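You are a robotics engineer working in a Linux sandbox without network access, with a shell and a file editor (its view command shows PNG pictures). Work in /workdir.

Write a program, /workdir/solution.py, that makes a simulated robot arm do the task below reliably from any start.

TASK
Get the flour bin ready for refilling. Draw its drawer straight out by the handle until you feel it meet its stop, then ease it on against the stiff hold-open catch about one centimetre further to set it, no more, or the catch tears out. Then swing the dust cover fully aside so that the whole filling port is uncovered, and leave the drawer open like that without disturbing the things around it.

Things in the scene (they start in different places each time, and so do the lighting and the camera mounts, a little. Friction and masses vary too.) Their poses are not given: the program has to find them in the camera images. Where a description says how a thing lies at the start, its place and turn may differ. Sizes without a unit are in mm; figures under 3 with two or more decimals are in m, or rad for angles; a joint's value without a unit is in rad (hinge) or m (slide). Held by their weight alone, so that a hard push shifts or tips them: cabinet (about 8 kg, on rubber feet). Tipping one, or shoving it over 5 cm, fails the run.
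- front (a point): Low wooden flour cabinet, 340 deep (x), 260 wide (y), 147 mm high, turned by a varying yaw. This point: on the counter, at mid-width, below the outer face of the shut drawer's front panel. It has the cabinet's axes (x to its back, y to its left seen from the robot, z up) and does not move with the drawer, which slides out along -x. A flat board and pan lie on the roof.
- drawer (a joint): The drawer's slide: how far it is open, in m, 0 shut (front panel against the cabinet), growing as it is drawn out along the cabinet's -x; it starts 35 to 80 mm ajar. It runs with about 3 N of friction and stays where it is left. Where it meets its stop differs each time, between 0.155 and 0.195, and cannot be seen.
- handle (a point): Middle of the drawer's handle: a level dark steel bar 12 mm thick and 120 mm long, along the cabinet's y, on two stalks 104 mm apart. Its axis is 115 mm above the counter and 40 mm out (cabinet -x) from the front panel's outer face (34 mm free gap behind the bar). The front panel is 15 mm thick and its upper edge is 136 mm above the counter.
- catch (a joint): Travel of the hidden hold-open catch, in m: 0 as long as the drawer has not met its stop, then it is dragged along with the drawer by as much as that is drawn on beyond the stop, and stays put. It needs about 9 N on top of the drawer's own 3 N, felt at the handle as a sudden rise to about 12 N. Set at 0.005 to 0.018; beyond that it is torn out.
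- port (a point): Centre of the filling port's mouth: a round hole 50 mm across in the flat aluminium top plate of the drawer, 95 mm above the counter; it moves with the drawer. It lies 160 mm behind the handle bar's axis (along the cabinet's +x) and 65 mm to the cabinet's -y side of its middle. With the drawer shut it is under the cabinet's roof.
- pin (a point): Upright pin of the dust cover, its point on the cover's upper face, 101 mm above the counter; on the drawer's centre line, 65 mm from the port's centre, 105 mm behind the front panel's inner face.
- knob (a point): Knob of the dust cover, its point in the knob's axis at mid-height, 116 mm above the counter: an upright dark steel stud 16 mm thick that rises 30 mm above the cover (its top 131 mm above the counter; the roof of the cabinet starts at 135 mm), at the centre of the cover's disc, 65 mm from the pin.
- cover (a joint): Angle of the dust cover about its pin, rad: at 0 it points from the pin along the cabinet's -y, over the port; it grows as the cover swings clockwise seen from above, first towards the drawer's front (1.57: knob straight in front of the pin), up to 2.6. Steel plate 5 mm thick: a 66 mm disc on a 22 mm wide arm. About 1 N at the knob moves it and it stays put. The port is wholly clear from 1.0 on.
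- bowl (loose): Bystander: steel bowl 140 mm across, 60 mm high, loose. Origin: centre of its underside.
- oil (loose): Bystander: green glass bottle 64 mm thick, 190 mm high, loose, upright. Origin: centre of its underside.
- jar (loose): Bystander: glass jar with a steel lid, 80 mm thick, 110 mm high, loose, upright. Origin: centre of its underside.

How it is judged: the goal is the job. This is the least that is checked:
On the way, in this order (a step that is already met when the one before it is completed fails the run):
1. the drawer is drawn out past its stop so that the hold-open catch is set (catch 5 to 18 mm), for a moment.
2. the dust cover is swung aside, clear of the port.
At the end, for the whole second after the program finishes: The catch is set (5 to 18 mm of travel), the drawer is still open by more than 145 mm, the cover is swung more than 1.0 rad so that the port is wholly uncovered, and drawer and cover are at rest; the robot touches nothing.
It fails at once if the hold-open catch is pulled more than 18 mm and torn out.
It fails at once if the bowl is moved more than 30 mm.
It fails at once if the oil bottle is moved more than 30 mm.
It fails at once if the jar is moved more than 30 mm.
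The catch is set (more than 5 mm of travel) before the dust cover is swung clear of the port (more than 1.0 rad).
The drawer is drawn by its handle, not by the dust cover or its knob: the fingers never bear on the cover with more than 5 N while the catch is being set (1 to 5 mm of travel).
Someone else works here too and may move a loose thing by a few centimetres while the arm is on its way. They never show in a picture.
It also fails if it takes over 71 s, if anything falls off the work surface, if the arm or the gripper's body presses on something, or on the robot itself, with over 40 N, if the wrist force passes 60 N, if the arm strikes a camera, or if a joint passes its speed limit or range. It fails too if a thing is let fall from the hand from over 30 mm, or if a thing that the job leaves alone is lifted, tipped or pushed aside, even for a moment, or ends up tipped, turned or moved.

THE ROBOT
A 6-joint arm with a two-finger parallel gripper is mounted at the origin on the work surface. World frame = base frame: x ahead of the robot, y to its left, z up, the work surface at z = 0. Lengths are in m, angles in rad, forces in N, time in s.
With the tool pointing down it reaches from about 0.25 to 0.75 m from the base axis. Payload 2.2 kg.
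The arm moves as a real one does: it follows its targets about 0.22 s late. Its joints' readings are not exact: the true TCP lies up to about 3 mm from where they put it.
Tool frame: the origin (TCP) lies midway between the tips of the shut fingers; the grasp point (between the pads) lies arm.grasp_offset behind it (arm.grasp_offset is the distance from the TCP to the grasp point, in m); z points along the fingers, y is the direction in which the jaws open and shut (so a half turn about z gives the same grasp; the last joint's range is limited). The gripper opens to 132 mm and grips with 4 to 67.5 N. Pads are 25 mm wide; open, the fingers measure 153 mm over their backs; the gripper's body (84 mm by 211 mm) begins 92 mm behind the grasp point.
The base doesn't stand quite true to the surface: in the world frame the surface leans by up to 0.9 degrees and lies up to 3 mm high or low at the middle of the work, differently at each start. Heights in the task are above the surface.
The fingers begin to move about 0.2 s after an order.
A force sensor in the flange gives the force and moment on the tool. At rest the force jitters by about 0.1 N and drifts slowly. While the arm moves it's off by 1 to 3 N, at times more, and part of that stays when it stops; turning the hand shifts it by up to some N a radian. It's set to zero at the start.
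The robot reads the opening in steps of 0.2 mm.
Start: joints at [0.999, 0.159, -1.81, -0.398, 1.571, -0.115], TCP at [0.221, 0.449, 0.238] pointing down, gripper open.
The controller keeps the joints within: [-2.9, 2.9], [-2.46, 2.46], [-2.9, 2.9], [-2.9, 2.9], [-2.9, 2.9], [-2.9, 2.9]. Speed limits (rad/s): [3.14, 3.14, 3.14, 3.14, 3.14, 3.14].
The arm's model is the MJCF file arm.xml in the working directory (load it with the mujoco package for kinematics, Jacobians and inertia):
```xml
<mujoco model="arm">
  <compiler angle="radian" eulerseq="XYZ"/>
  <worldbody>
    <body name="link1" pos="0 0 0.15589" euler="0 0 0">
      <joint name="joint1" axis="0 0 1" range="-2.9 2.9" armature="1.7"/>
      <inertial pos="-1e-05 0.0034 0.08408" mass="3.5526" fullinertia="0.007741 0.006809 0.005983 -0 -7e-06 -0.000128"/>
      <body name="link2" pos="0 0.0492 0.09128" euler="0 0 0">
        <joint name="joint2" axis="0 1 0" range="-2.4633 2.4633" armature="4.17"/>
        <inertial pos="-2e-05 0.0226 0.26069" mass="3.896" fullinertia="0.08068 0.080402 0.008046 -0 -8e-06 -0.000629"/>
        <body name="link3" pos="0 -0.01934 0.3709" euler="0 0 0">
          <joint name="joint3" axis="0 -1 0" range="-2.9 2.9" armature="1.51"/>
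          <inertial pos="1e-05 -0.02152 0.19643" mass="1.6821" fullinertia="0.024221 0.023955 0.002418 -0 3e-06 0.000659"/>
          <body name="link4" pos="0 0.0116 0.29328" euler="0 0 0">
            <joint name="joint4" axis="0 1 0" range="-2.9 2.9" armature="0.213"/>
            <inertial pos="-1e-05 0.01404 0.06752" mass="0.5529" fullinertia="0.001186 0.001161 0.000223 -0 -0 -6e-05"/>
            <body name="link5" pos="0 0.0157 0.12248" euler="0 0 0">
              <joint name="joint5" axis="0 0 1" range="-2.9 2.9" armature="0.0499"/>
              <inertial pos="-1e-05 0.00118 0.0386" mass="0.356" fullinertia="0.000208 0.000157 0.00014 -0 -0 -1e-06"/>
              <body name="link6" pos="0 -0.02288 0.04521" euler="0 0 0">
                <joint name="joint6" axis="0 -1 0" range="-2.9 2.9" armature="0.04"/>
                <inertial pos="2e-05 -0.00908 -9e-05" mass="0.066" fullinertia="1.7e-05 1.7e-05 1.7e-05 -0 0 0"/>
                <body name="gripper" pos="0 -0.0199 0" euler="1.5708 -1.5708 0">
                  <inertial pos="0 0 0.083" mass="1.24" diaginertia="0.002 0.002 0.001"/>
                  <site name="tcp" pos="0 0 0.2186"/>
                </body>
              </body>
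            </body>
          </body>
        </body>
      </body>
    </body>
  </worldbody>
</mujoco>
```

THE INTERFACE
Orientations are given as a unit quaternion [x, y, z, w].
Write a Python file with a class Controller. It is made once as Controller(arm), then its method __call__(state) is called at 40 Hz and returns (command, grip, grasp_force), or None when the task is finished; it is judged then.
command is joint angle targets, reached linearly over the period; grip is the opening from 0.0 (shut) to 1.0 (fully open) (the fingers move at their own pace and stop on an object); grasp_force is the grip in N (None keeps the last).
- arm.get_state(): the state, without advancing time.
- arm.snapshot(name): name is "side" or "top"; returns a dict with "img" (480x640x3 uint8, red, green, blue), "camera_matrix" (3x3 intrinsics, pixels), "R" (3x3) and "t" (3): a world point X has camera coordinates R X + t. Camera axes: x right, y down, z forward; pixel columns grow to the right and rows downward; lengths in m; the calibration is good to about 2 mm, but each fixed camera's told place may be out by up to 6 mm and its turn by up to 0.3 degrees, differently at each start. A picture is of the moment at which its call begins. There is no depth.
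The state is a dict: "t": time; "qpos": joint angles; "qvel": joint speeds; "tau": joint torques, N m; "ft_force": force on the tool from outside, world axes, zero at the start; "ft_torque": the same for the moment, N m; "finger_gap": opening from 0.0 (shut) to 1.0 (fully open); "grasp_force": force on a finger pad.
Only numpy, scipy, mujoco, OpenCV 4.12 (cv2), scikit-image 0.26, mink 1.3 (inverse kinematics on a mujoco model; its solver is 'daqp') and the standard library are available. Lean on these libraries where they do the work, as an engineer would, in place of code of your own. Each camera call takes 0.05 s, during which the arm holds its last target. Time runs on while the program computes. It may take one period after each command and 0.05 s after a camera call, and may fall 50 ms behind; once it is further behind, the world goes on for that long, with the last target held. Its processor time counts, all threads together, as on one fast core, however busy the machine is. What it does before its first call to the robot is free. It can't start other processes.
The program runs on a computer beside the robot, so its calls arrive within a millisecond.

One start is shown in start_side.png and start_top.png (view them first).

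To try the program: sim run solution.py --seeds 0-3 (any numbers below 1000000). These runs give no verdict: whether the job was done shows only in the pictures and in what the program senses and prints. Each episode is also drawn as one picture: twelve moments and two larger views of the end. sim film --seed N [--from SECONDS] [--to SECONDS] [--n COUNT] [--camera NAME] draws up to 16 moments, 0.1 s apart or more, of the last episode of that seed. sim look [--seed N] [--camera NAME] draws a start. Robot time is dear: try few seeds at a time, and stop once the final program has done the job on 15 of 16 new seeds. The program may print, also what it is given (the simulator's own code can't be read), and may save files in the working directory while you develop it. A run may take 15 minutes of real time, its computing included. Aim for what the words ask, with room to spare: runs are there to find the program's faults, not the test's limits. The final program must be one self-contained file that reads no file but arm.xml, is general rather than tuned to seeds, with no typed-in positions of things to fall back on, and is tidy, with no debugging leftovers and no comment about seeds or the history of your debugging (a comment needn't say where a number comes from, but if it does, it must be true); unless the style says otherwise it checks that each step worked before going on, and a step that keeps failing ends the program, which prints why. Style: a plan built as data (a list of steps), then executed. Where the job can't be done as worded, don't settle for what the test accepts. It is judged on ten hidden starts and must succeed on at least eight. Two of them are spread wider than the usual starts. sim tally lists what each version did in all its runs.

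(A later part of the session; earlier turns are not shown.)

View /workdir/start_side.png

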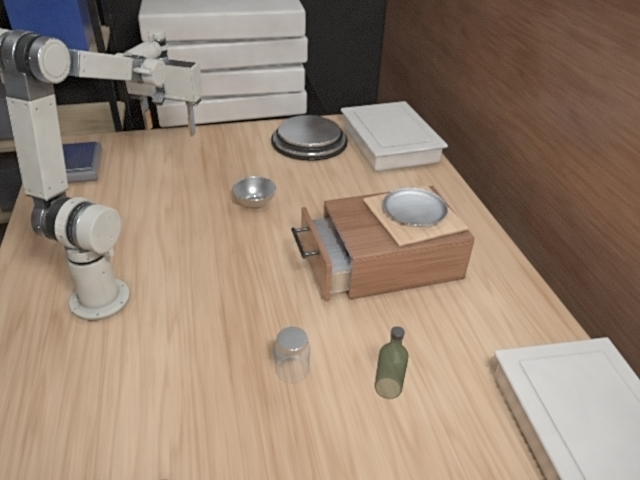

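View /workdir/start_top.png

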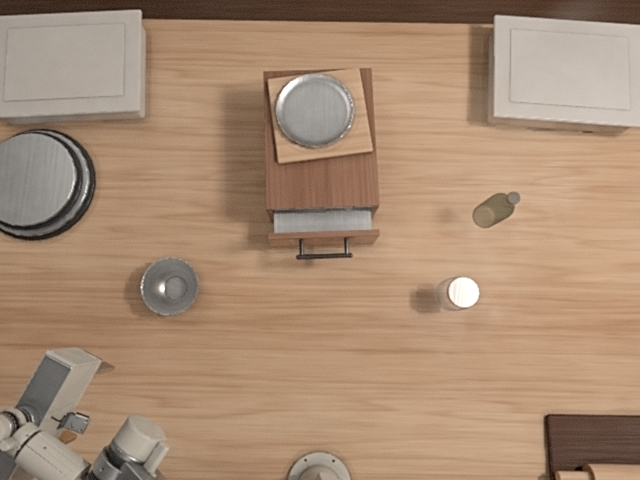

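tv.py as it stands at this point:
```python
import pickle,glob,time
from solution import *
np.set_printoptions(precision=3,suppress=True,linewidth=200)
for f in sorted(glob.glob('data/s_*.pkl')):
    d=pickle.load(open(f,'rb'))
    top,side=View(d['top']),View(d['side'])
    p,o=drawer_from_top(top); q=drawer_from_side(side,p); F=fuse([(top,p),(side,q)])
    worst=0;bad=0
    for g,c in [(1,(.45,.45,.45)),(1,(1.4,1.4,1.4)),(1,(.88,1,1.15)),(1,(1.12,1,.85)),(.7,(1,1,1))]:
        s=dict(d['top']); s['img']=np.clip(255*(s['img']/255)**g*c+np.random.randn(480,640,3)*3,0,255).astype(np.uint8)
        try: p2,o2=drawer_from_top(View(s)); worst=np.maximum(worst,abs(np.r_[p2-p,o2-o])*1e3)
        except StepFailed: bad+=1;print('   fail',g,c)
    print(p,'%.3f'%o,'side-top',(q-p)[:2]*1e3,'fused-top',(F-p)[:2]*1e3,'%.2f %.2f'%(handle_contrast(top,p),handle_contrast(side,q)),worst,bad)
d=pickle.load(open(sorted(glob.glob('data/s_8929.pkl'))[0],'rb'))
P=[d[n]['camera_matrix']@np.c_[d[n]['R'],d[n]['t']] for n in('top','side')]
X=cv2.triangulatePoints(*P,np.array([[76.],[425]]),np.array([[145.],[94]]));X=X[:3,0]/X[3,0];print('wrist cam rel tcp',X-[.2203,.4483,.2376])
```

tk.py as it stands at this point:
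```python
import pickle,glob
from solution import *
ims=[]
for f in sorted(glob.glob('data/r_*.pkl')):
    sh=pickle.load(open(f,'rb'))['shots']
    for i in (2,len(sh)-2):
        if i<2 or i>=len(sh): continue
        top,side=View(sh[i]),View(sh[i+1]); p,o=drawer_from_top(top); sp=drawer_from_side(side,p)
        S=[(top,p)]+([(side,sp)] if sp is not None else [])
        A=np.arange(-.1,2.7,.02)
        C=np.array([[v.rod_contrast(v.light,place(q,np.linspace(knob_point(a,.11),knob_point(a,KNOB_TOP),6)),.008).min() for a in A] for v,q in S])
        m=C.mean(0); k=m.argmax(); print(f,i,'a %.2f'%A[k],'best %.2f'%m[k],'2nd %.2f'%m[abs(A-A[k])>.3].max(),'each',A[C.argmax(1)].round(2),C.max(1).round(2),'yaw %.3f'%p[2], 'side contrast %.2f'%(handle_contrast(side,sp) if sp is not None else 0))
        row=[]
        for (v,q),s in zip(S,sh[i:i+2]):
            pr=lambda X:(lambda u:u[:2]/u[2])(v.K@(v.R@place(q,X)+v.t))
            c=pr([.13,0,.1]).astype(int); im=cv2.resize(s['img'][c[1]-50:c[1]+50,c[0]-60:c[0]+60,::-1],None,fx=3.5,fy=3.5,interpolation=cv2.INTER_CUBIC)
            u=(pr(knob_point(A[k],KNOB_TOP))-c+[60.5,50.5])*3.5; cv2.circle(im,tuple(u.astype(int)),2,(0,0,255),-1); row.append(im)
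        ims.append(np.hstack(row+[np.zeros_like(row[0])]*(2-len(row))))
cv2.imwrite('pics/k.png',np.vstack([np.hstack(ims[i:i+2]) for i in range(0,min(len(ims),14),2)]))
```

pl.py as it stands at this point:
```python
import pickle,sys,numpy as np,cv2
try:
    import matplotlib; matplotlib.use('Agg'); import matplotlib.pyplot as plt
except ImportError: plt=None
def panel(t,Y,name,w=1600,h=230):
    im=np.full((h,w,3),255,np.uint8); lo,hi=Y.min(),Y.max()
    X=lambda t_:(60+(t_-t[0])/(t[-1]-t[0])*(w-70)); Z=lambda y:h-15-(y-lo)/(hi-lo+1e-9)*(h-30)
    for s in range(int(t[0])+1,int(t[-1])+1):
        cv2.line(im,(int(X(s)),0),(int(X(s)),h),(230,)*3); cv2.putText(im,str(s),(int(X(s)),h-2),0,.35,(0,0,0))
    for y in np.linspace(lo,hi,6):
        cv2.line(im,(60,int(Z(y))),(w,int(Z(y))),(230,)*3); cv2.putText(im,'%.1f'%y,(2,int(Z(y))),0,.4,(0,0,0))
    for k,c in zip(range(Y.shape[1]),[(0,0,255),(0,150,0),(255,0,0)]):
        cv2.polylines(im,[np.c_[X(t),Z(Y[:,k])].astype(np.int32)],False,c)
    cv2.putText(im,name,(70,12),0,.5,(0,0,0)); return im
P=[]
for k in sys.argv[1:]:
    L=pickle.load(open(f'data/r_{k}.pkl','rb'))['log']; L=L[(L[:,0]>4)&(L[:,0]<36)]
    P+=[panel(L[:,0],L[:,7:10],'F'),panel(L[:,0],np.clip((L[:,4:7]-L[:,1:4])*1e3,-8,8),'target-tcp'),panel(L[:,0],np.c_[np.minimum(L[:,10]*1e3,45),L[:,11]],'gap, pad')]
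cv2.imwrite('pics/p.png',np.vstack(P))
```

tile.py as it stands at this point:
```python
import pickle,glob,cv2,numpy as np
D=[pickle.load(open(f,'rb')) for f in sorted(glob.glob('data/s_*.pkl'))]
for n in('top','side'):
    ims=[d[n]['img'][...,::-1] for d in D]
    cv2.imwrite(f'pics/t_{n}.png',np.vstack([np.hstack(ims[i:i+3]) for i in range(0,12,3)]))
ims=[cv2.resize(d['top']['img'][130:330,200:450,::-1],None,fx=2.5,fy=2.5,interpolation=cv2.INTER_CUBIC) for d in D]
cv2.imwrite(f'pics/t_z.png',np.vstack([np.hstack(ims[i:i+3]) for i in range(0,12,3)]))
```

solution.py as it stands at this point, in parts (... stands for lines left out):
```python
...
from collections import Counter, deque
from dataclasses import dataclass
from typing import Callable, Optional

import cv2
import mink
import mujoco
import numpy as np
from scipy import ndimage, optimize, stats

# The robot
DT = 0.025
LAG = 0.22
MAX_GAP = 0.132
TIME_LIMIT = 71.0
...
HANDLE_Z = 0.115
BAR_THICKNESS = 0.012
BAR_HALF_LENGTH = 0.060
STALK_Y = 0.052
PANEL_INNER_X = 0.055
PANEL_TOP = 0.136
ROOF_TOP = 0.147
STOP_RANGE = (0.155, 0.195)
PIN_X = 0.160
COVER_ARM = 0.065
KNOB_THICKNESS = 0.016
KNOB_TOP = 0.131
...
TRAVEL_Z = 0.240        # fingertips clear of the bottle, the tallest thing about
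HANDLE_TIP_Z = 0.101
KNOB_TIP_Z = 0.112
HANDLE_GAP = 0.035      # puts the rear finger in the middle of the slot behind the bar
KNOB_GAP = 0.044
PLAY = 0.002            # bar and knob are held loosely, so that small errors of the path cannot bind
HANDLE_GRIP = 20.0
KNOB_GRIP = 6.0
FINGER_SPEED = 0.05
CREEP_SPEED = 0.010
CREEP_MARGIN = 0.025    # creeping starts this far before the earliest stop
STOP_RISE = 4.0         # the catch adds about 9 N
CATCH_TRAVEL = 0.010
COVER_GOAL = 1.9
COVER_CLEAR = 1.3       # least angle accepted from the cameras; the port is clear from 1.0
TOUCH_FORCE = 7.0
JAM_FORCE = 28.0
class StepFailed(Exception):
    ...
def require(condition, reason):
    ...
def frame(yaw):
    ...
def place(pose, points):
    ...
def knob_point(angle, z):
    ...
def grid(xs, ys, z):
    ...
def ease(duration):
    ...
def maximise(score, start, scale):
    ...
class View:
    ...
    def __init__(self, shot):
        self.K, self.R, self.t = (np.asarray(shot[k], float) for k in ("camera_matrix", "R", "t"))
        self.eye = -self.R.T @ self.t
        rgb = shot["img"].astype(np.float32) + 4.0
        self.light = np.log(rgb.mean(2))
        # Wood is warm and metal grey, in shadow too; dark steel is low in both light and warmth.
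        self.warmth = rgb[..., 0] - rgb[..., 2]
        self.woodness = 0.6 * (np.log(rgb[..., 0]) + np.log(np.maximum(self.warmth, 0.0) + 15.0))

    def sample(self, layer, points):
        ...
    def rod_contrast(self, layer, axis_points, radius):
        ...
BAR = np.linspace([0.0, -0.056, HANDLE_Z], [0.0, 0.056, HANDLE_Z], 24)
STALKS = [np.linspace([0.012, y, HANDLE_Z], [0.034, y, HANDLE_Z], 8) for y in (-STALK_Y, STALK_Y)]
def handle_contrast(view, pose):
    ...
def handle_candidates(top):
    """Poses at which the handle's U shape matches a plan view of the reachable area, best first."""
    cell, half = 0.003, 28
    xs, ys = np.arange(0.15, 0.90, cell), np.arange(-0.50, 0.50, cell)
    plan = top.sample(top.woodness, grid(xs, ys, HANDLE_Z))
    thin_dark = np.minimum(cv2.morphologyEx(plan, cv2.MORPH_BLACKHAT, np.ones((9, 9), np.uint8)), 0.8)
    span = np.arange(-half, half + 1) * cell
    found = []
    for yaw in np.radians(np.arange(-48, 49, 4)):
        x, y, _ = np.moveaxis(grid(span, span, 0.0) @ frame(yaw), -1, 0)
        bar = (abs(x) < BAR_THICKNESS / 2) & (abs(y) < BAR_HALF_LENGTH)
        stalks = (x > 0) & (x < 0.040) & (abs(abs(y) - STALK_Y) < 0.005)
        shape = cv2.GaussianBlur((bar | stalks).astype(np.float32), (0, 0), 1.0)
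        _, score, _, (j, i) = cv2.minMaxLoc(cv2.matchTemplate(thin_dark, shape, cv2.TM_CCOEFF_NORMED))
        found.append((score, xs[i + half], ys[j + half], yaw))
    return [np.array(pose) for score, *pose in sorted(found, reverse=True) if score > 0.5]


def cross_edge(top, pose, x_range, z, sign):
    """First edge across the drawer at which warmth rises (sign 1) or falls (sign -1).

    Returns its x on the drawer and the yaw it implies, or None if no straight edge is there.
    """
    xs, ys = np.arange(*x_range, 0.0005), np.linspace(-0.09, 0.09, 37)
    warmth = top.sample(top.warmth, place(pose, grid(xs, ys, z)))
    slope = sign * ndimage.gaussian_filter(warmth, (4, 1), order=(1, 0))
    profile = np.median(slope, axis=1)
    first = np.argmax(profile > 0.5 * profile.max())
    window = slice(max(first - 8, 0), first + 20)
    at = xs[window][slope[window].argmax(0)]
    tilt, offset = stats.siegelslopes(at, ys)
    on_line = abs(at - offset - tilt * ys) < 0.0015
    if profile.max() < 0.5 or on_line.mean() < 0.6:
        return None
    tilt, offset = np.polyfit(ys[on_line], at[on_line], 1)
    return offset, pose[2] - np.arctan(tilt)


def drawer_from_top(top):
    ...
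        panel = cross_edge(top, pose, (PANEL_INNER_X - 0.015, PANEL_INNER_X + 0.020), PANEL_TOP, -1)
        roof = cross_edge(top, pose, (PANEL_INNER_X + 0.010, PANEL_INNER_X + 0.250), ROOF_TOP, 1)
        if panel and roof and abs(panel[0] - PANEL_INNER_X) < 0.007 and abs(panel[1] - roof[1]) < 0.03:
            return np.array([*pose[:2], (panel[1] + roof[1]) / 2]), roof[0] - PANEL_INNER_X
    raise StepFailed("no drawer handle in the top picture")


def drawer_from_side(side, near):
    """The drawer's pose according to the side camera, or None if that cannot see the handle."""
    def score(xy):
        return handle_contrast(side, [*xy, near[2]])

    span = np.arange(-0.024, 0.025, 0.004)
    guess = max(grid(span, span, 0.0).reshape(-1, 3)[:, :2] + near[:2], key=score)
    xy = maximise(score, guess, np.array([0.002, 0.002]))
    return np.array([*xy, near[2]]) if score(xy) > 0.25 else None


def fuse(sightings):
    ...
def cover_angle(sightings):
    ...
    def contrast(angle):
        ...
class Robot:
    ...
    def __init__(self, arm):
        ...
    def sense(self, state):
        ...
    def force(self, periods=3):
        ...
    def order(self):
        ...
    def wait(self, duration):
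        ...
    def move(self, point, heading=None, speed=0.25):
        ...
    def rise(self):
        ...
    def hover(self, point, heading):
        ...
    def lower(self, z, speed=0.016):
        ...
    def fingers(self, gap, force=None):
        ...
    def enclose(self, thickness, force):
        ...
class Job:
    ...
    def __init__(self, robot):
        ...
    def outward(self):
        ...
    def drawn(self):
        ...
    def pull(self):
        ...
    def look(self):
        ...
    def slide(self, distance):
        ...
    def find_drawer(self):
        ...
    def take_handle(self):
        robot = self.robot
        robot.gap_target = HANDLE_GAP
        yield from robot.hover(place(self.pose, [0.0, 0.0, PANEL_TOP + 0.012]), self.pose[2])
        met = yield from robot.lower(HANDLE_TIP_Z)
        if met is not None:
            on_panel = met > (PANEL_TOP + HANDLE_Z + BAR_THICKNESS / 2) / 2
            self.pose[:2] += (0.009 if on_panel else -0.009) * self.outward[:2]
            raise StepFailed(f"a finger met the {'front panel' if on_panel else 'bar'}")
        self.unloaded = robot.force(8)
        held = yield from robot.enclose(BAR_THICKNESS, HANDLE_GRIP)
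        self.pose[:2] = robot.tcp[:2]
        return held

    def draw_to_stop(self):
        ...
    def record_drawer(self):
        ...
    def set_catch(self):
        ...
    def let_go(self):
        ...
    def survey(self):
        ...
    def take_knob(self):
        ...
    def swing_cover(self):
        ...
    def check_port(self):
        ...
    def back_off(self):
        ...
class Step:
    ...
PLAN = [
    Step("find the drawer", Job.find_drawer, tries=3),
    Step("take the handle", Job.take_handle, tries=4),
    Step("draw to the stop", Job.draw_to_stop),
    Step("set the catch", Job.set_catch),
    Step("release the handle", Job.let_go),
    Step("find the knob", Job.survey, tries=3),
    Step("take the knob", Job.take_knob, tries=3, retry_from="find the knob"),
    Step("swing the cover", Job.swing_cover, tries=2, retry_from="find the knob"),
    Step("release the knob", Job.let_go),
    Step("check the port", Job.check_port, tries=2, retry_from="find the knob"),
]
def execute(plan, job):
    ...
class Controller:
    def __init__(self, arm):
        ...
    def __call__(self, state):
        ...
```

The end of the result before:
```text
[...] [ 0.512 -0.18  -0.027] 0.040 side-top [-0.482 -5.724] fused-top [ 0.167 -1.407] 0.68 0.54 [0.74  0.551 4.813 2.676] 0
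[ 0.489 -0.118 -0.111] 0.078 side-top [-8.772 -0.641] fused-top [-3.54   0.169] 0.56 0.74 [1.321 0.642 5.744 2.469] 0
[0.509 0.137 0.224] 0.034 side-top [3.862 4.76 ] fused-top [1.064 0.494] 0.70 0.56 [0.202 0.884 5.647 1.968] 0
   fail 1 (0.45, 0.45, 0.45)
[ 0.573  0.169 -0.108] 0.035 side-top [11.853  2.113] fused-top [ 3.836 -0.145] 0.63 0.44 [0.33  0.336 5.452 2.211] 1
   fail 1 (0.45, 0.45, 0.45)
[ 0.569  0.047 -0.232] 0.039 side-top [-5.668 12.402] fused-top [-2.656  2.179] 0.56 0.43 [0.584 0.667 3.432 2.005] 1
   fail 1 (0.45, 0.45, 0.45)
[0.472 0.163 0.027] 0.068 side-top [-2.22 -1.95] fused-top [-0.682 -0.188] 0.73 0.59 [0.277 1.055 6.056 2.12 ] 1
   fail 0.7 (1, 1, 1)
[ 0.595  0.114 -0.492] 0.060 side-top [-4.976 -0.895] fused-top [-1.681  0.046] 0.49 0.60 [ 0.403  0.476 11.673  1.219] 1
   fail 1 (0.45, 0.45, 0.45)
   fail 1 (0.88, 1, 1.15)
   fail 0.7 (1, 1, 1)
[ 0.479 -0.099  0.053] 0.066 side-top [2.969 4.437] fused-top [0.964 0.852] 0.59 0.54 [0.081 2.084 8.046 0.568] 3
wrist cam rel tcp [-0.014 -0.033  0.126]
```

```bash
cd /workdir; cat > tv2.py <<'E'
import pickle,glob
from solution import *
fs=sorted(glob.glob('data/s_*.pkl')); ims=[]
for i in (0,1,7,10,14,18,20,30,31):
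    d=pickle.load(open(fs[i],'rb')); top=View(d['top']); p,o=drawer_from_top(top)
    P=place(p,grid(np.arange(-.03,.22,.0006)[::-1],np.arange(-.17,.17,.0006)[::-1],.14))
    ims.append(np.dstack([top.sample(d['top']['img'][...,c].astype(np.float32),P) for c in(2,1,0)]).astype(np.uint8))
    print(i,d['top']['img'].mean())
    for g,c in [(1,(1,1,1)),(1,(.45,.45,.45)),(1,(1.4,1.4,1.4)),(1,(.88,1,1.15)),(1,(1.12,1,.85)),(.7,(1,1,1))]:
        s=dict(d['top']); s['img']=np.clip(255*(s['img']/255)**g*c+np.random.randn(480,640,3)*3,0,255).astype(np.uint8)
        v=View(s); C=handle_candidates(v)
        print('  ',g,c,[np.hypot(*(k-p)[:2])<.02 for k in C[:6]].count(True),len(C),cross_edge(v,p,(.04,.075),PANEL_TOP,-1),cross_edge(v,p,(.065,.305),ROOF_TOP,1))
cv2.imwrite('pics/w.png',np.vstack([np.hstack(ims[i:i+3]) for i in(0,3,6)]))
E
python3 tv2.py | sed 's/np.float64//g; s/\(\.[0-9]\{4\}\)[0-9]*/\1/g'
```

View /workdir/pics/w.png

```text
0 133.1182
   1 (1, 1, 1) 6 8 ((0.0549), (-0.0851)) ((0.0929), (-0.0636))
   1 (0.45, 0.45, 0.45) 5 5 ((0.0539), (-0.0763)) None
   1 (1.4, 1.4, 1.4) 6 8 ((0.0549), (-0.0719)) ((0.0929), (-0.0726))
   1 (0.88, 1, 1.15) 6 9 None ((0.0910), (-0.0743))
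   1 (1.12, 1, 0.85) 6 18 ((0.0543), (-0.0693)) ((0.0957), (-0.0787))
   0.7 (1, 1, 1) 6 7 ((0.0547), (-0.0688)) ((0.0914), (-0.0698))
1 137.4232
   1 (1, 1, 1) 6 7 ((0.0539), (-0.1976)) None
   1 (0.45, 0.45, 0.45) 5 5 ((0.0534), (-0.1830)) None
   1 (1.4, 1.4, 1.4) 6 8 ((0.0531), (-0.2011)) ((0.1170), (-0.2020))
   1 (0.88, 1, 1.15) 6 9 ((0.0534), (-0.2003)) None
   1 (1.12, 1, 0.85) 6 8 ((0.0496), (-0.2004)) ((0.1175), (-0.1976))
   0.7 (1, 1, 1) 6 7 ((0.0530), (-0.1999)) ((0.1159), (-0.1907))
7 131.1316
   1 (1, 1, 1) 6 7 ((0.0541), (0.0727)) ((0.0907), (0.0704))
   1 (0.45, 0.45, 0.45) 6 7 ((0.0534), (0.0988)) None
   1 (1.4, 1.4, 1.4) 6 9 ((0.0541), (0.0752)) ((0.0918), (0.0844))
   1 (0.88, 1, 1.15) 6 9 ((0.0555), (0.0781)) ((0.0915), (0.0833))
   1 (1.12, 1, 0.85) 6 10 ((0.0532), (0.0771)) None
   0.7 (1, 1, 1) 6 7 ((0.0544), (0.0650)) ((0.0919), (0.0792))
10 136.2569
   1 (1, 1, 1) 5 5 ((0.0528), (0.0784)) ((0.1090), (0.0585))
   1 (0.45, 0.45, 0.45) 0 2 ((0.0532), (0.0749)) ((0.1093), (0.0520))
   1 (1.4, 1.4, 1.4) 6 6 ((0.0540), (0.0757)) ((0.1089), (0.0674))
   1 (0.88, 1, 1.15) 6 8 ((0.0534), (0.0772)) ((0.0910), (0.0554))
   1 (1.12, 1, 0.85) 3 7 ((0.0497), (0.0795)) ((0.1099), (0.0642))
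   0.7 (1, 1, 1) 5 5 ((0.0524), (0.0711)) None
14 140.1139
   1 (1, 1, 1) 6 8 ((0.0540), (0.4038)) ((0.1293), (0.4027))
   1 (0.45, 0.45, 0.45) 6 7 ((0.0535), (0.4132)) ((0.1287), (0.4054))
   1 (1.4, 1.4, 1.4) 6 9 ((0.0536), (0.3902)) ((0.1289), (0.4015))
   1 (0.88, 1, 1.15) 6 10 ((0.0545), (0.4015)) ((0.1287), (0.3830))
   1 (1.12, 1, 0.85) 6 11 ((0.0526), (0.3974)) ((0.0690), (0.4006))
   0.7 (1, 1, 1) 6 8 ((0.0542), (0.3940)) ((0.1294), (0.4012))
18 135.3463
   1 (1, 1, 1) 6 7 ((0.0548), (-0.1644)) ((0.0951), (-0.1584))
   1 (0.45, 0.45, 0.45) 2 4 ((0.0551), (-0.1394)) None
   1 (1.4, 1.4, 1.4) 6 8 ((0.0549), (-0.1612)) ((0.0944), (-0.1607))
   1 (0.88, 1, 1.15) 6 10 None ((0.0925), (-0.1596))
   1 (1.12, 1, 0.85) 6 17 ((0.0549), (-0.1627)) ((0.0966), (-0.1560))
   0.7 (1, 1, 1) 6 8 None ((0.0932), (-0.1567))
20 133.0169
   1 (1, 1, 1) 6 7 ((0.0524), (-0.0242)) ((0.1265), (-0.0313))
   1 (0.45, 0.45, 0.45) 1 5 ((0.0526), (-0.0081)) None
   1 (1.4, 1.4, 1.4) 6 7 ((0.0527), (-0.0186)) ((0.1276), (-0.0199))
   1 (0.88, 1, 1.15) 6 9 ((0.0531), (-0.0230)) ((0.1085), (-0.0131))
   1 (1.12, 1, 0.85) 1 7 ((0.0500), (-0.0236)) ((0.1273), (-0.0254))
   0.7 (1, 1, 1) 6 7 ((0.0528), (-0.0178)) None
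30 138.8379
   1 (1, 1, 1) 6 9 ((0.0544), (-0.4889)) ((0.1146), (-0.4887))
   1 (0.45, 0.45, 0.45) 6 7 None ((0.1144), (-0.4644))
   1 (1.4, 1.4, 1.4) 6 9 ((0.0540), (-0.4945)) ((0.1145), (-0.4954))
   1 (0.88, 1, 1.15) 6 9 ((0.0547), (-0.4687)) ((0.1158), (-0.4898))
   1 (1.12, 1, 0.85) 6 8 ((0.0530), (-0.4899)) ((0.1147), (-0.4938))
   0.7 (1, 1, 1) 6 7 ((0.0547), (-0.4852)) None
31 142.4205
   1 (1, 1, 1) 6 8 ((0.0537), (0.0435)) ((0.1210), (0.0496))
   1 (0.45, 0.45, 0.45) 6 7 ((0.0535), (0.0504)) None
   1 (1.4, 1.4, 1.4) 6 8 ((0.0534), (0.0530)) ((0.1214), (0.0538))
   1 (0.88, 1, 1.15) 6 9 ((0.0538), (0.0440)) ((0.1173), (0.0368))
   1 (1.12, 1, 0.85) 6 7 None ((0.1220), (0.0524))
   0.7 (1, 1, 1) 6 8 ((0.0538), (0.0504)) ((0.1192), (0.0407))
```

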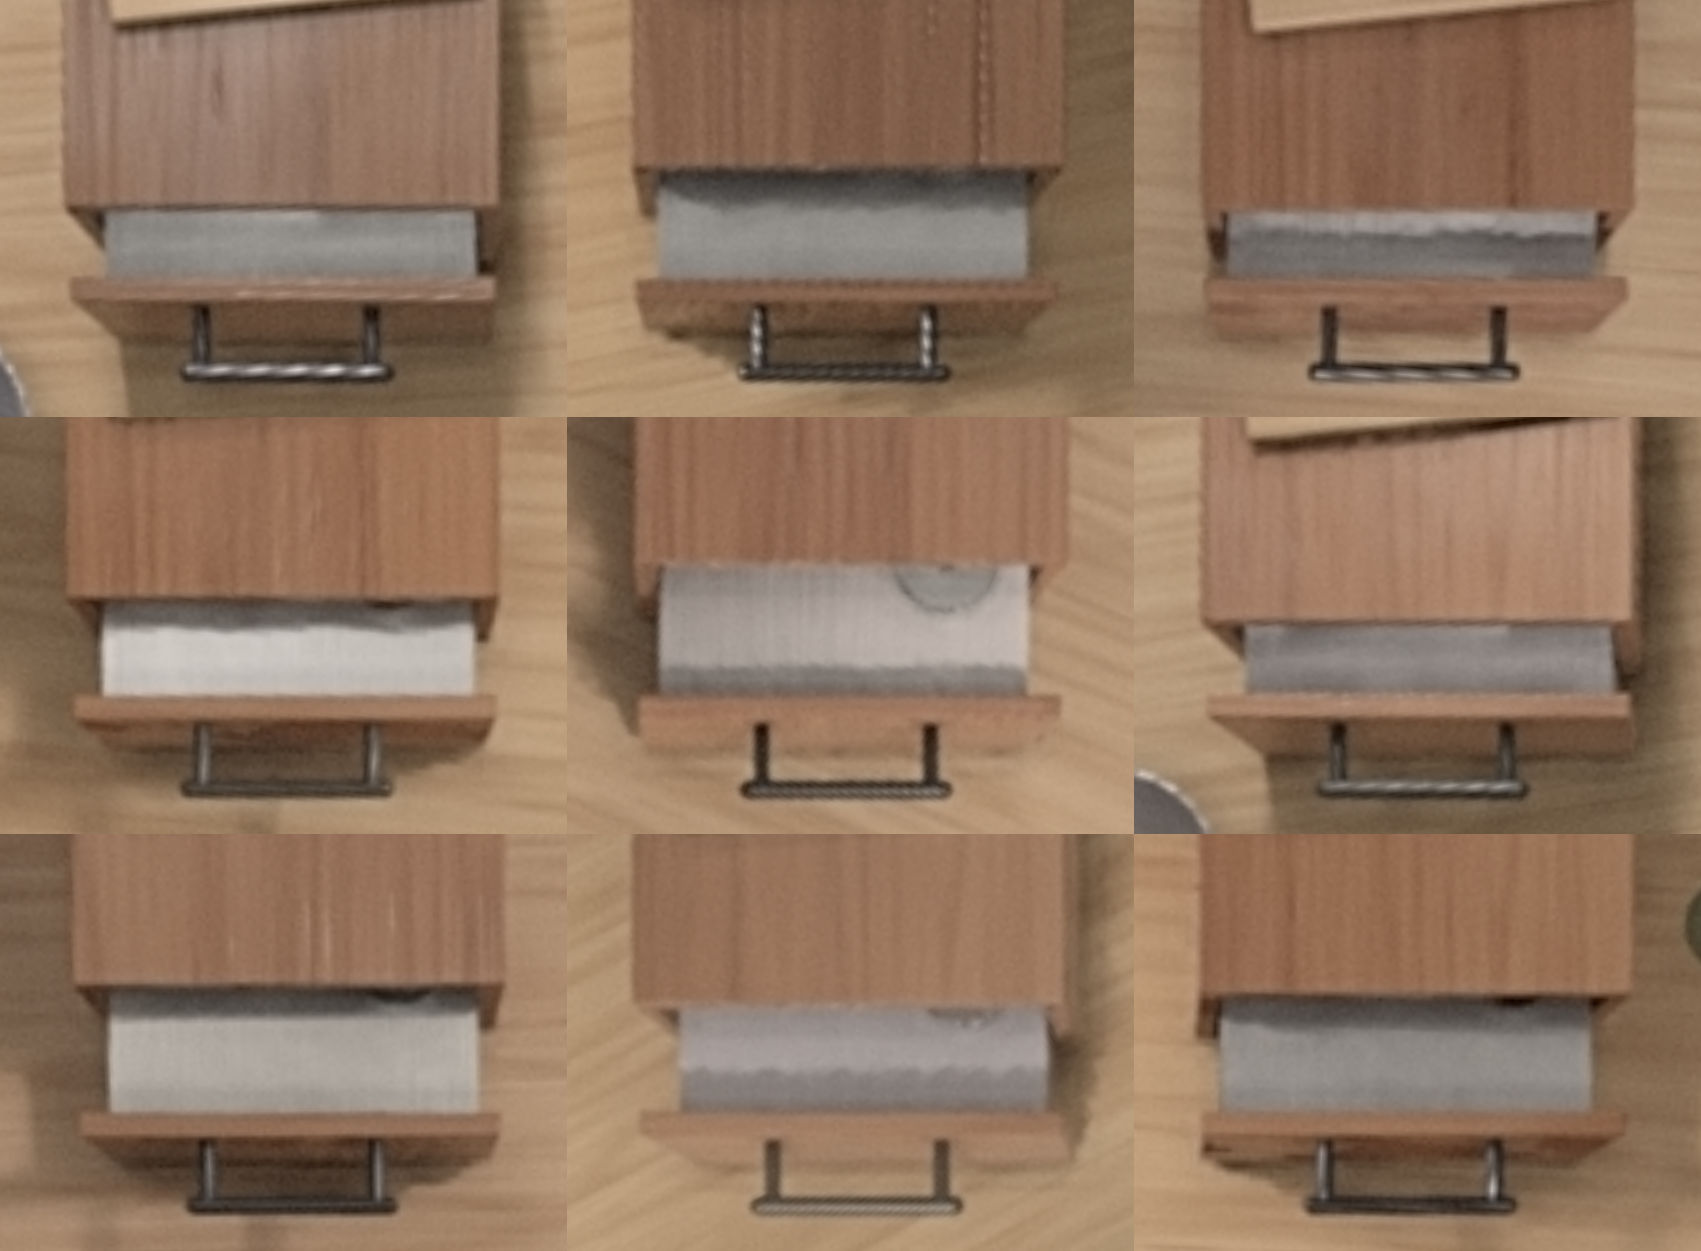

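```bash
cd /workdir; python3 - <<'E'
s=open('solution.py').read()
def rep(a,b):
    global s
    assert s.count(a)==1,a
    s=s.replace(a,b)
a=s.index('def cross_edge'); b=s.index('def drawer_from_side')
s=s[:a]+'''def plate_edges(top, pose):
    """Yaw and opening from the two edges at which the grey top plate meets wood: panel and roof.

    Returns None if no such plate lies behind the handle.
    """
    xs, ys = np.arange(PANEL_INNER_X - 0.012, 0.300, 0.001), np.linspace(-0.09, 0.09, 73)
    tint = np.median(top.sample(top.tint, place(pose, grid(xs, ys, ROOF_TOP))), axis=1)
    wood, plate = tint[:10].max(), tint[15:35].min()
    roof = (xs > PANEL_INNER_X + 0.012) & (tint > (wood + plate) / 2)
    if wood - plate < 0.08 or not roof.any():
        return None

    def rise(x, z, yaw):
        across = grid(x + np.array([-0.003, -0.0015, 0.0015, 0.003]), ys, z)
        return top.sample(top.warmth, place([*pose[:2], yaw], across)).mean(1) @ [-1, -1, 1, 1]

    yaw, panel_x, roof_x = maximise(
        lambda p: rise(p[2], ROOF_TOP, p[0]) - rise(p[1], PANEL_TOP, p[0]),
        np.array([pose[2], PANEL_INNER_X, xs[roof][0]]), np.array([0.015, 0.0015, 0.0015]))
    return (yaw, roof_x - PANEL_INNER_X) if abs(panel_x - PANEL_INNER_X) < 0.008 else None


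def drawer_from_top(top):
    """The drawer's pose and opening. A handle counts only with the top plate behind it."""
    for guess in handle_candidates(top):
        pose = maximise(lambda p: handle_contrast(top, p), guess, np.array([0.002, 0.002, 0.02]))
        edges = plate_edges(top, pose)
        if edges:
            yaw, opening = edges
            return np.array([*pose[:2], yaw]), opening
    raise StepFailed("no drawer handle in the top picture")


'''+s[b:]
rep("from scipy import ndimage, optimize, stats","from scipy import ndimage, optimize")
rep("        self.woodness =","        self.tint = self.warmth / (rgb[..., 0] + rgb[..., 2])\n        self.woodness =")
rep("if score > 0.5]","if score > 0.4]")
rep('''        yield from robot.hover(place(self.pose, [0.0, 0.0, PANEL_TOP + 0.012]), self.pose[2])
''','''        pull_end = place(self.pose, [self.opening - STOP_RANGE[1] - CATCH_TRAVEL, 0.0, HANDLE_Z])
        heading = workable_heading(self.pose[2], pull_end)
        yield from robot.hover(place(self.pose, [0.0, 0.0, PANEL_TOP + 0.012]), heading)
''')
rep('''def ease(''','''def workable_heading(heading, point):
    """The jaws' heading, turned by half a turn if the last joint would be near its limit there."""
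    last_joint = np.arctan2(point[1], point[0]) - np.pi / 2 - heading
    return heading - np.pi if last_joint < -2.55 else heading


def ease(''')
open('solution.py','w').write(s)
E
python3 tv.py; python3 tk.py | cut -c1-70
```

```text
[ 0.564  0.128 -0.073] 0.038 side-top [ 8.072 16.771] fused-top [1.727 1.829] 0.39 0.67 [5.616 1.016 8.245 8.084] 0
[ 0.497 -0.077 -0.201] 0.062 side-top [ 2.453 13.976] fused-top [0.236 2.734] 0.46 0.61 [ 1.113  4.402 18.522  2.084] 0
[ 0.489  0.06  -0.091] 0.075 side-top [-6.905  2.007] fused-top [-2.479  0.465] 0.70 0.58 [0.104 0.436 9.583 1.623] 0
[ 0.543  0.037 -0.298] 0.052 side-top [-1.322 -5.421] fused-top [-0.208 -0.844] 0.80 0.51 [ 0.178  0.369 21.89   4.132] 0
[0.55  0.118 0.223] 0.042 side-top [ 0.34  15.535] fused-top [-0.679  2.229] 0.77 0.59 [ 0.34   0.484 12.438  2.771] 0
[ 0.515  0.051 -0.327] 0.055 side-top [  0.691 -15.313] fused-top [ 1.029 -2.383] 0.44 0.66 [0.808 1.201 7.834 3.083] 0
[ 0.544 -0.082 -0.294] 0.038 side-top [ 6.516 16.427] fused-top [1.481 3.069] 0.75 0.76 [ 0.367  0.866 11.182  3.27 ] 0
[ 0.514 -0.065  0.078] 0.037 side-top [-6.239 -2.176] fused-top [-2.355 -0.227] 0.70 0.68 [ 0.574  0.676 17.382  2.652] 0
[ 0.469  0.028 -0.231] 0.073 side-top [-3.939  5.651] fused-top [-1.616  0.951] 0.50 0.65 [0.41  0.817 8.822 2.348] 0
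[ 0.593  0.065 -0.313] 0.050 side-top [-0.674  7.826] fused-top [-0.76   1.181] 0.77 0.64 [ 0.209  0.701 15.045  0.787] 0
[0.477 0.079 0.074] 0.054 side-top [ -6.12  -19.898] fused-top [-1.516 -2.84 ] 0.36 0.35 [ 0.6    3.561 20.213  4.336] 0
[0.539 0.01  0.221] 0.053 side-top [-1.809 -9.587] fused-top [-0.065 -1.596] 0.50 0.48 [0.329 0.557 8.442 3.16 ] 0
[ 0.517  0.062 -0.158] 0.050 side-top [-2.671 -2.237] fused-top [-0.849 -0.271] 0.67 0.51 [0.096 0.551 6.907 1.504] 0
[ 0.567 -0.09  -0.036] 0.036 side-top [-8.055  1.929] fused-top [-3.218  0.784] 0.69 0.64 [0.101 1.797 6.143 2.112] 0
[ 0.535 -0.018  0.398] 0.074 side-top [-2.058 -8.545] fused-top [-0.272 -1.448] 0.74 0.65 [0.39  0.368 7.452 0.772] 0
[ 0.551 -0.1    0.201] 0.062 side-top [7.376 9.545] fused-top [2.269 1.652] 0.57 0.65 [0.271 1.114 6.328 1.857] 0
[ 0.488 -0.088  0.134] 0.075 side-top [-12.868   2.457] fused-top [-5.2   0.89] 0.73 0.46 [0.321 0.437 6.859 0.687] 0
[0.574 0.016 0.096] 0.042 side-top [ -6.272 -10.145] fused-top [-1.601 -1.449] 0.37 0.49 [ 1.329  1.648 16.113  2.532] 0
[ 0.55   0.154 -0.16 ] 0.040 side-top [ 8.587 -8.002] fused-top [ 3.216 -1.275] 0.42 0.50 [2.369 1.291 4.251 4.507] 0
[ 0.577 -0.047  0.144] 0.051 side-top [  6.034 -14.994] fused-top [ 3.346 -3.317] 0.67 0.58 [0.181 0.621 7.19  1.297] 0
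[ 0.461  0.101 -0.024] 0.072 side-top [10.147 -9.631] fused-top [ 3.81  -1.624] 0.44 0.53 [ 0.401  3.452 10.787  4.841] 0
[ 0.549  0.024 -0.139] 0.074 side-top [6.638 3.36 ] fused-top [2.203 0.325] 0.68 0.47 [0.031 0.553 7.665 2.642] 0
[ 0.503  0.088 -0.338] 0.048 side-top [ 7.868 -1.516] fused-top [ 2.721 -0.441] 0.49 0.44 [0.504 0.678 3.86  3.506] 0
[ 0.473 -0.016 -0.127] 0.061 side-top [ 7.571 -0.286] fused-top [ 2.757 -0.282] 0.54 0.60 [0.312 0.713 8.661 1.473] 0
[ 0.512 -0.18  -0.03 ] 0.040 side-top [-0.436 -5.716] fused-top [ 0.186 -1.407] 0.68 0.54 [0.448 1.023 9.961 2.431] 0
[ 0.489 -0.118 -0.111] 0.078 side-top [-8.772 -0.641] fused-top [-3.54   0.169] 0.56 0.74 [1.359 0.572 9.47  3.09 ] 0
[0.509 0.137 0.224] 0.034 side-top [3.862 4.76 ] fused-top [1.064 0.494] 0.70 0.56 [0.211 0.387 3.38  2.   ] 0
[ 0.573  0.169 -0.108] 0.035 side-top [11.83   2.134] fused-top [ 3.828 -0.142] 0.63 0.44 [0.368 0.265 9.002 1.933] 0
[ 0.569  0.047 -0.232] 0.039 side-top [-5.649 12.413] fused-top [-2.65  2.18] 0.56 0.43 [0.324 0.677 6.863 1.239] 0
[0.472 0.163 0.028] 0.068 side-top [-2.22 -1.95] fused-top [-0.682 -0.188] 0.73 0.59 [0.073 1.101 8.905 1.751] 0
[ 0.595  0.114 -0.492] 0.060 side-top [-4.981 -0.882] fused-top [-1.683  0.047] 0.49 0.60 [0.574 0.631 4.459 1.822] 0
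[ 0.479 -0.099  0.053] 0.066 side-top [2.969 4.437] fused-top [0.964 0.852] 0.59 0.54 [0.24  2.316 6.571 4.16 ] 0
wrist cam rel tcp [-0.014 -0.033  0.126]
data/r_137667.pkl 2 a 0.12 best 0.59 2nd 0.01 each [0.1  0.12] [0.52 0
data/r_137667.pkl 6 a 1.98 best 0.66 2nd 0.31 each [2.   1.88] [0.58 0
data/r_205110.pkl 2 a 0.08 best 0.57 2nd 0.01 each [0.08 0.08] [0.53 0
data/r_205110.pkl 4 a 1.94 best 0.70 2nd 0.24 each [1.96 1.86] [0.56 0
data/r_231998.pkl 2 a 0.16 best 0.90 2nd 0.00 each [0.08 0.16] [0.75 1
data/r_231998.pkl 4 a 1.84 best 0.90 2nd 0.25 each [1.84 1.78] [0.76 1
data/r_258218.pkl 2 a 0.18 best 0.51 2nd 0.00 each [0.2  0.18] [0.7  0
data/r_258218.pkl 4 a 1.94 best 0.43 2nd 0.18 each [1.94 1.92] [0.66 0
data/r_29962.pkl 2 a 0.14 best 0.62 2nd -0.01 each [0.12 0.16] [0.51 0
data/r_29962.pkl 4 a 1.92 best 0.68 2nd 0.18 each [1.92 1.92] [0.54 0.
data/r_348431.pkl 2 a 0.20 best 0.47 2nd 0.04 each [0.18 0.22] [0.55 0
data/r_348431.pkl 4 a 1.96 best 0.49 2nd 0.19 each [1.96 1.82] [0.5  0
data/r_8929.pkl 2 a 0.06 best 0.86 2nd 0.05 each [0.06 0.06] [0.57 1.1
data/r_8929.pkl 4 a 1.82 best 1.02 2nd 0.42 each [1.88 1.74] [0.61 1.6
```

```bash
cd /workdir; mk(){ cat solution.py > $1; cat >> $1 <<E

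_f=fuse
def fuse(s):
    p=_f(s); p[:2]+=(frame(p[2])@np.array([$2,$3,0]))[:2]; return p
$4
E
cat devtail.py >> $1; }
mk devA.py 0.016 0.011 ""; mk devB.py -0.017 -0.011 "def workable_heading(h,p): return h-np.pi"
sim run devA.py --seeds 7; sim run devB.py --seeds 8; python3 pl.py 189438 153054
```

View /workdir/pics/p.png

```text
seed 7: ran (44.6 s, 0.23 s of it while the program computed)
  peaks (forces smoothed over 0.04 s; joint_speed as a share of its limit): {'wrist_N': 16.6, 'joint_speed': 0.49}
  printed:
      0.0 s  find the drawer: handle at [0.486 0.036], yaw -0.229, 73 mm ajar
      5.0 s  take the handle FAILED: a finger met the front panel
     13.3 s  take the handle: holding 11.5 mm
     19.6 s  draw to the stop: stop felt at 174 mm, running force 3.0 N
     22.3 s  set the catch: drawn 9.9 mm further against 9.0 N more
     24.8 s  release the handle: clear
     26.5 s  find the knob: drawer 176 mm open, cover at 0.02 rad
     34.5 s  take the knob: holding 15.4 mm
     38.7 s  swing the cover: at most 0.5 N on the pads
     41.0 s  release the knob: clear
     43.1 s  check the port: drawer 176 mm open, cover at 2.04 rad
    Done: the catch is set and the port is uncovered.
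    log 189438
seed 7 drawn, picture: /workdir/pics/film_40_7.png
1 run
seed 8: ran (63.76 s, 0.33 s of it while the program computed)
  peaks (forces smoothed over 0.04 s; joint_speed as a share of its limit): {'wrist_N': 13.89, 'joint_speed': 0.38}
  printed:
      0.0 s  find the drawer: handle at [0.523 0.03 ], yaw -0.297, 52 mm ajar
      7.7 s  take the handle FAILED: a finger met the bar
     16.1 s  take the handle: holding 11.5 mm
     23.9 s  draw to the stop: stop felt at 184 mm, running force 3.0 N
     26.6 s  set the catch: drawn 9.9 mm further against 9.0 N more
     29.0 s  release the handle: clear
     32.6 s  find the knob: drawer 199 mm open, cover at 0.10 rad
     40.7 s  take the knob: holding 13.6 mm
     42.5 s  swing the cover FAILED: the cover is blocked
     46.8 s  find the knob: drawer 199 mm open, cover at 0.58 rad
     54.8 s  take the knob: holding 14.4 mm
     57.8 s  swing the cover: at most 3.3 N on the pads
     60.1 s  release the knob: clear
     62.3 s  check the port: drawer 185 mm open, cover at 1.58 rad
    Done: the catch is set and the port is uncovered.
    log 153054
seed 8 drawn, picture: /workdir/pics/film_41_8.png
1 run
```

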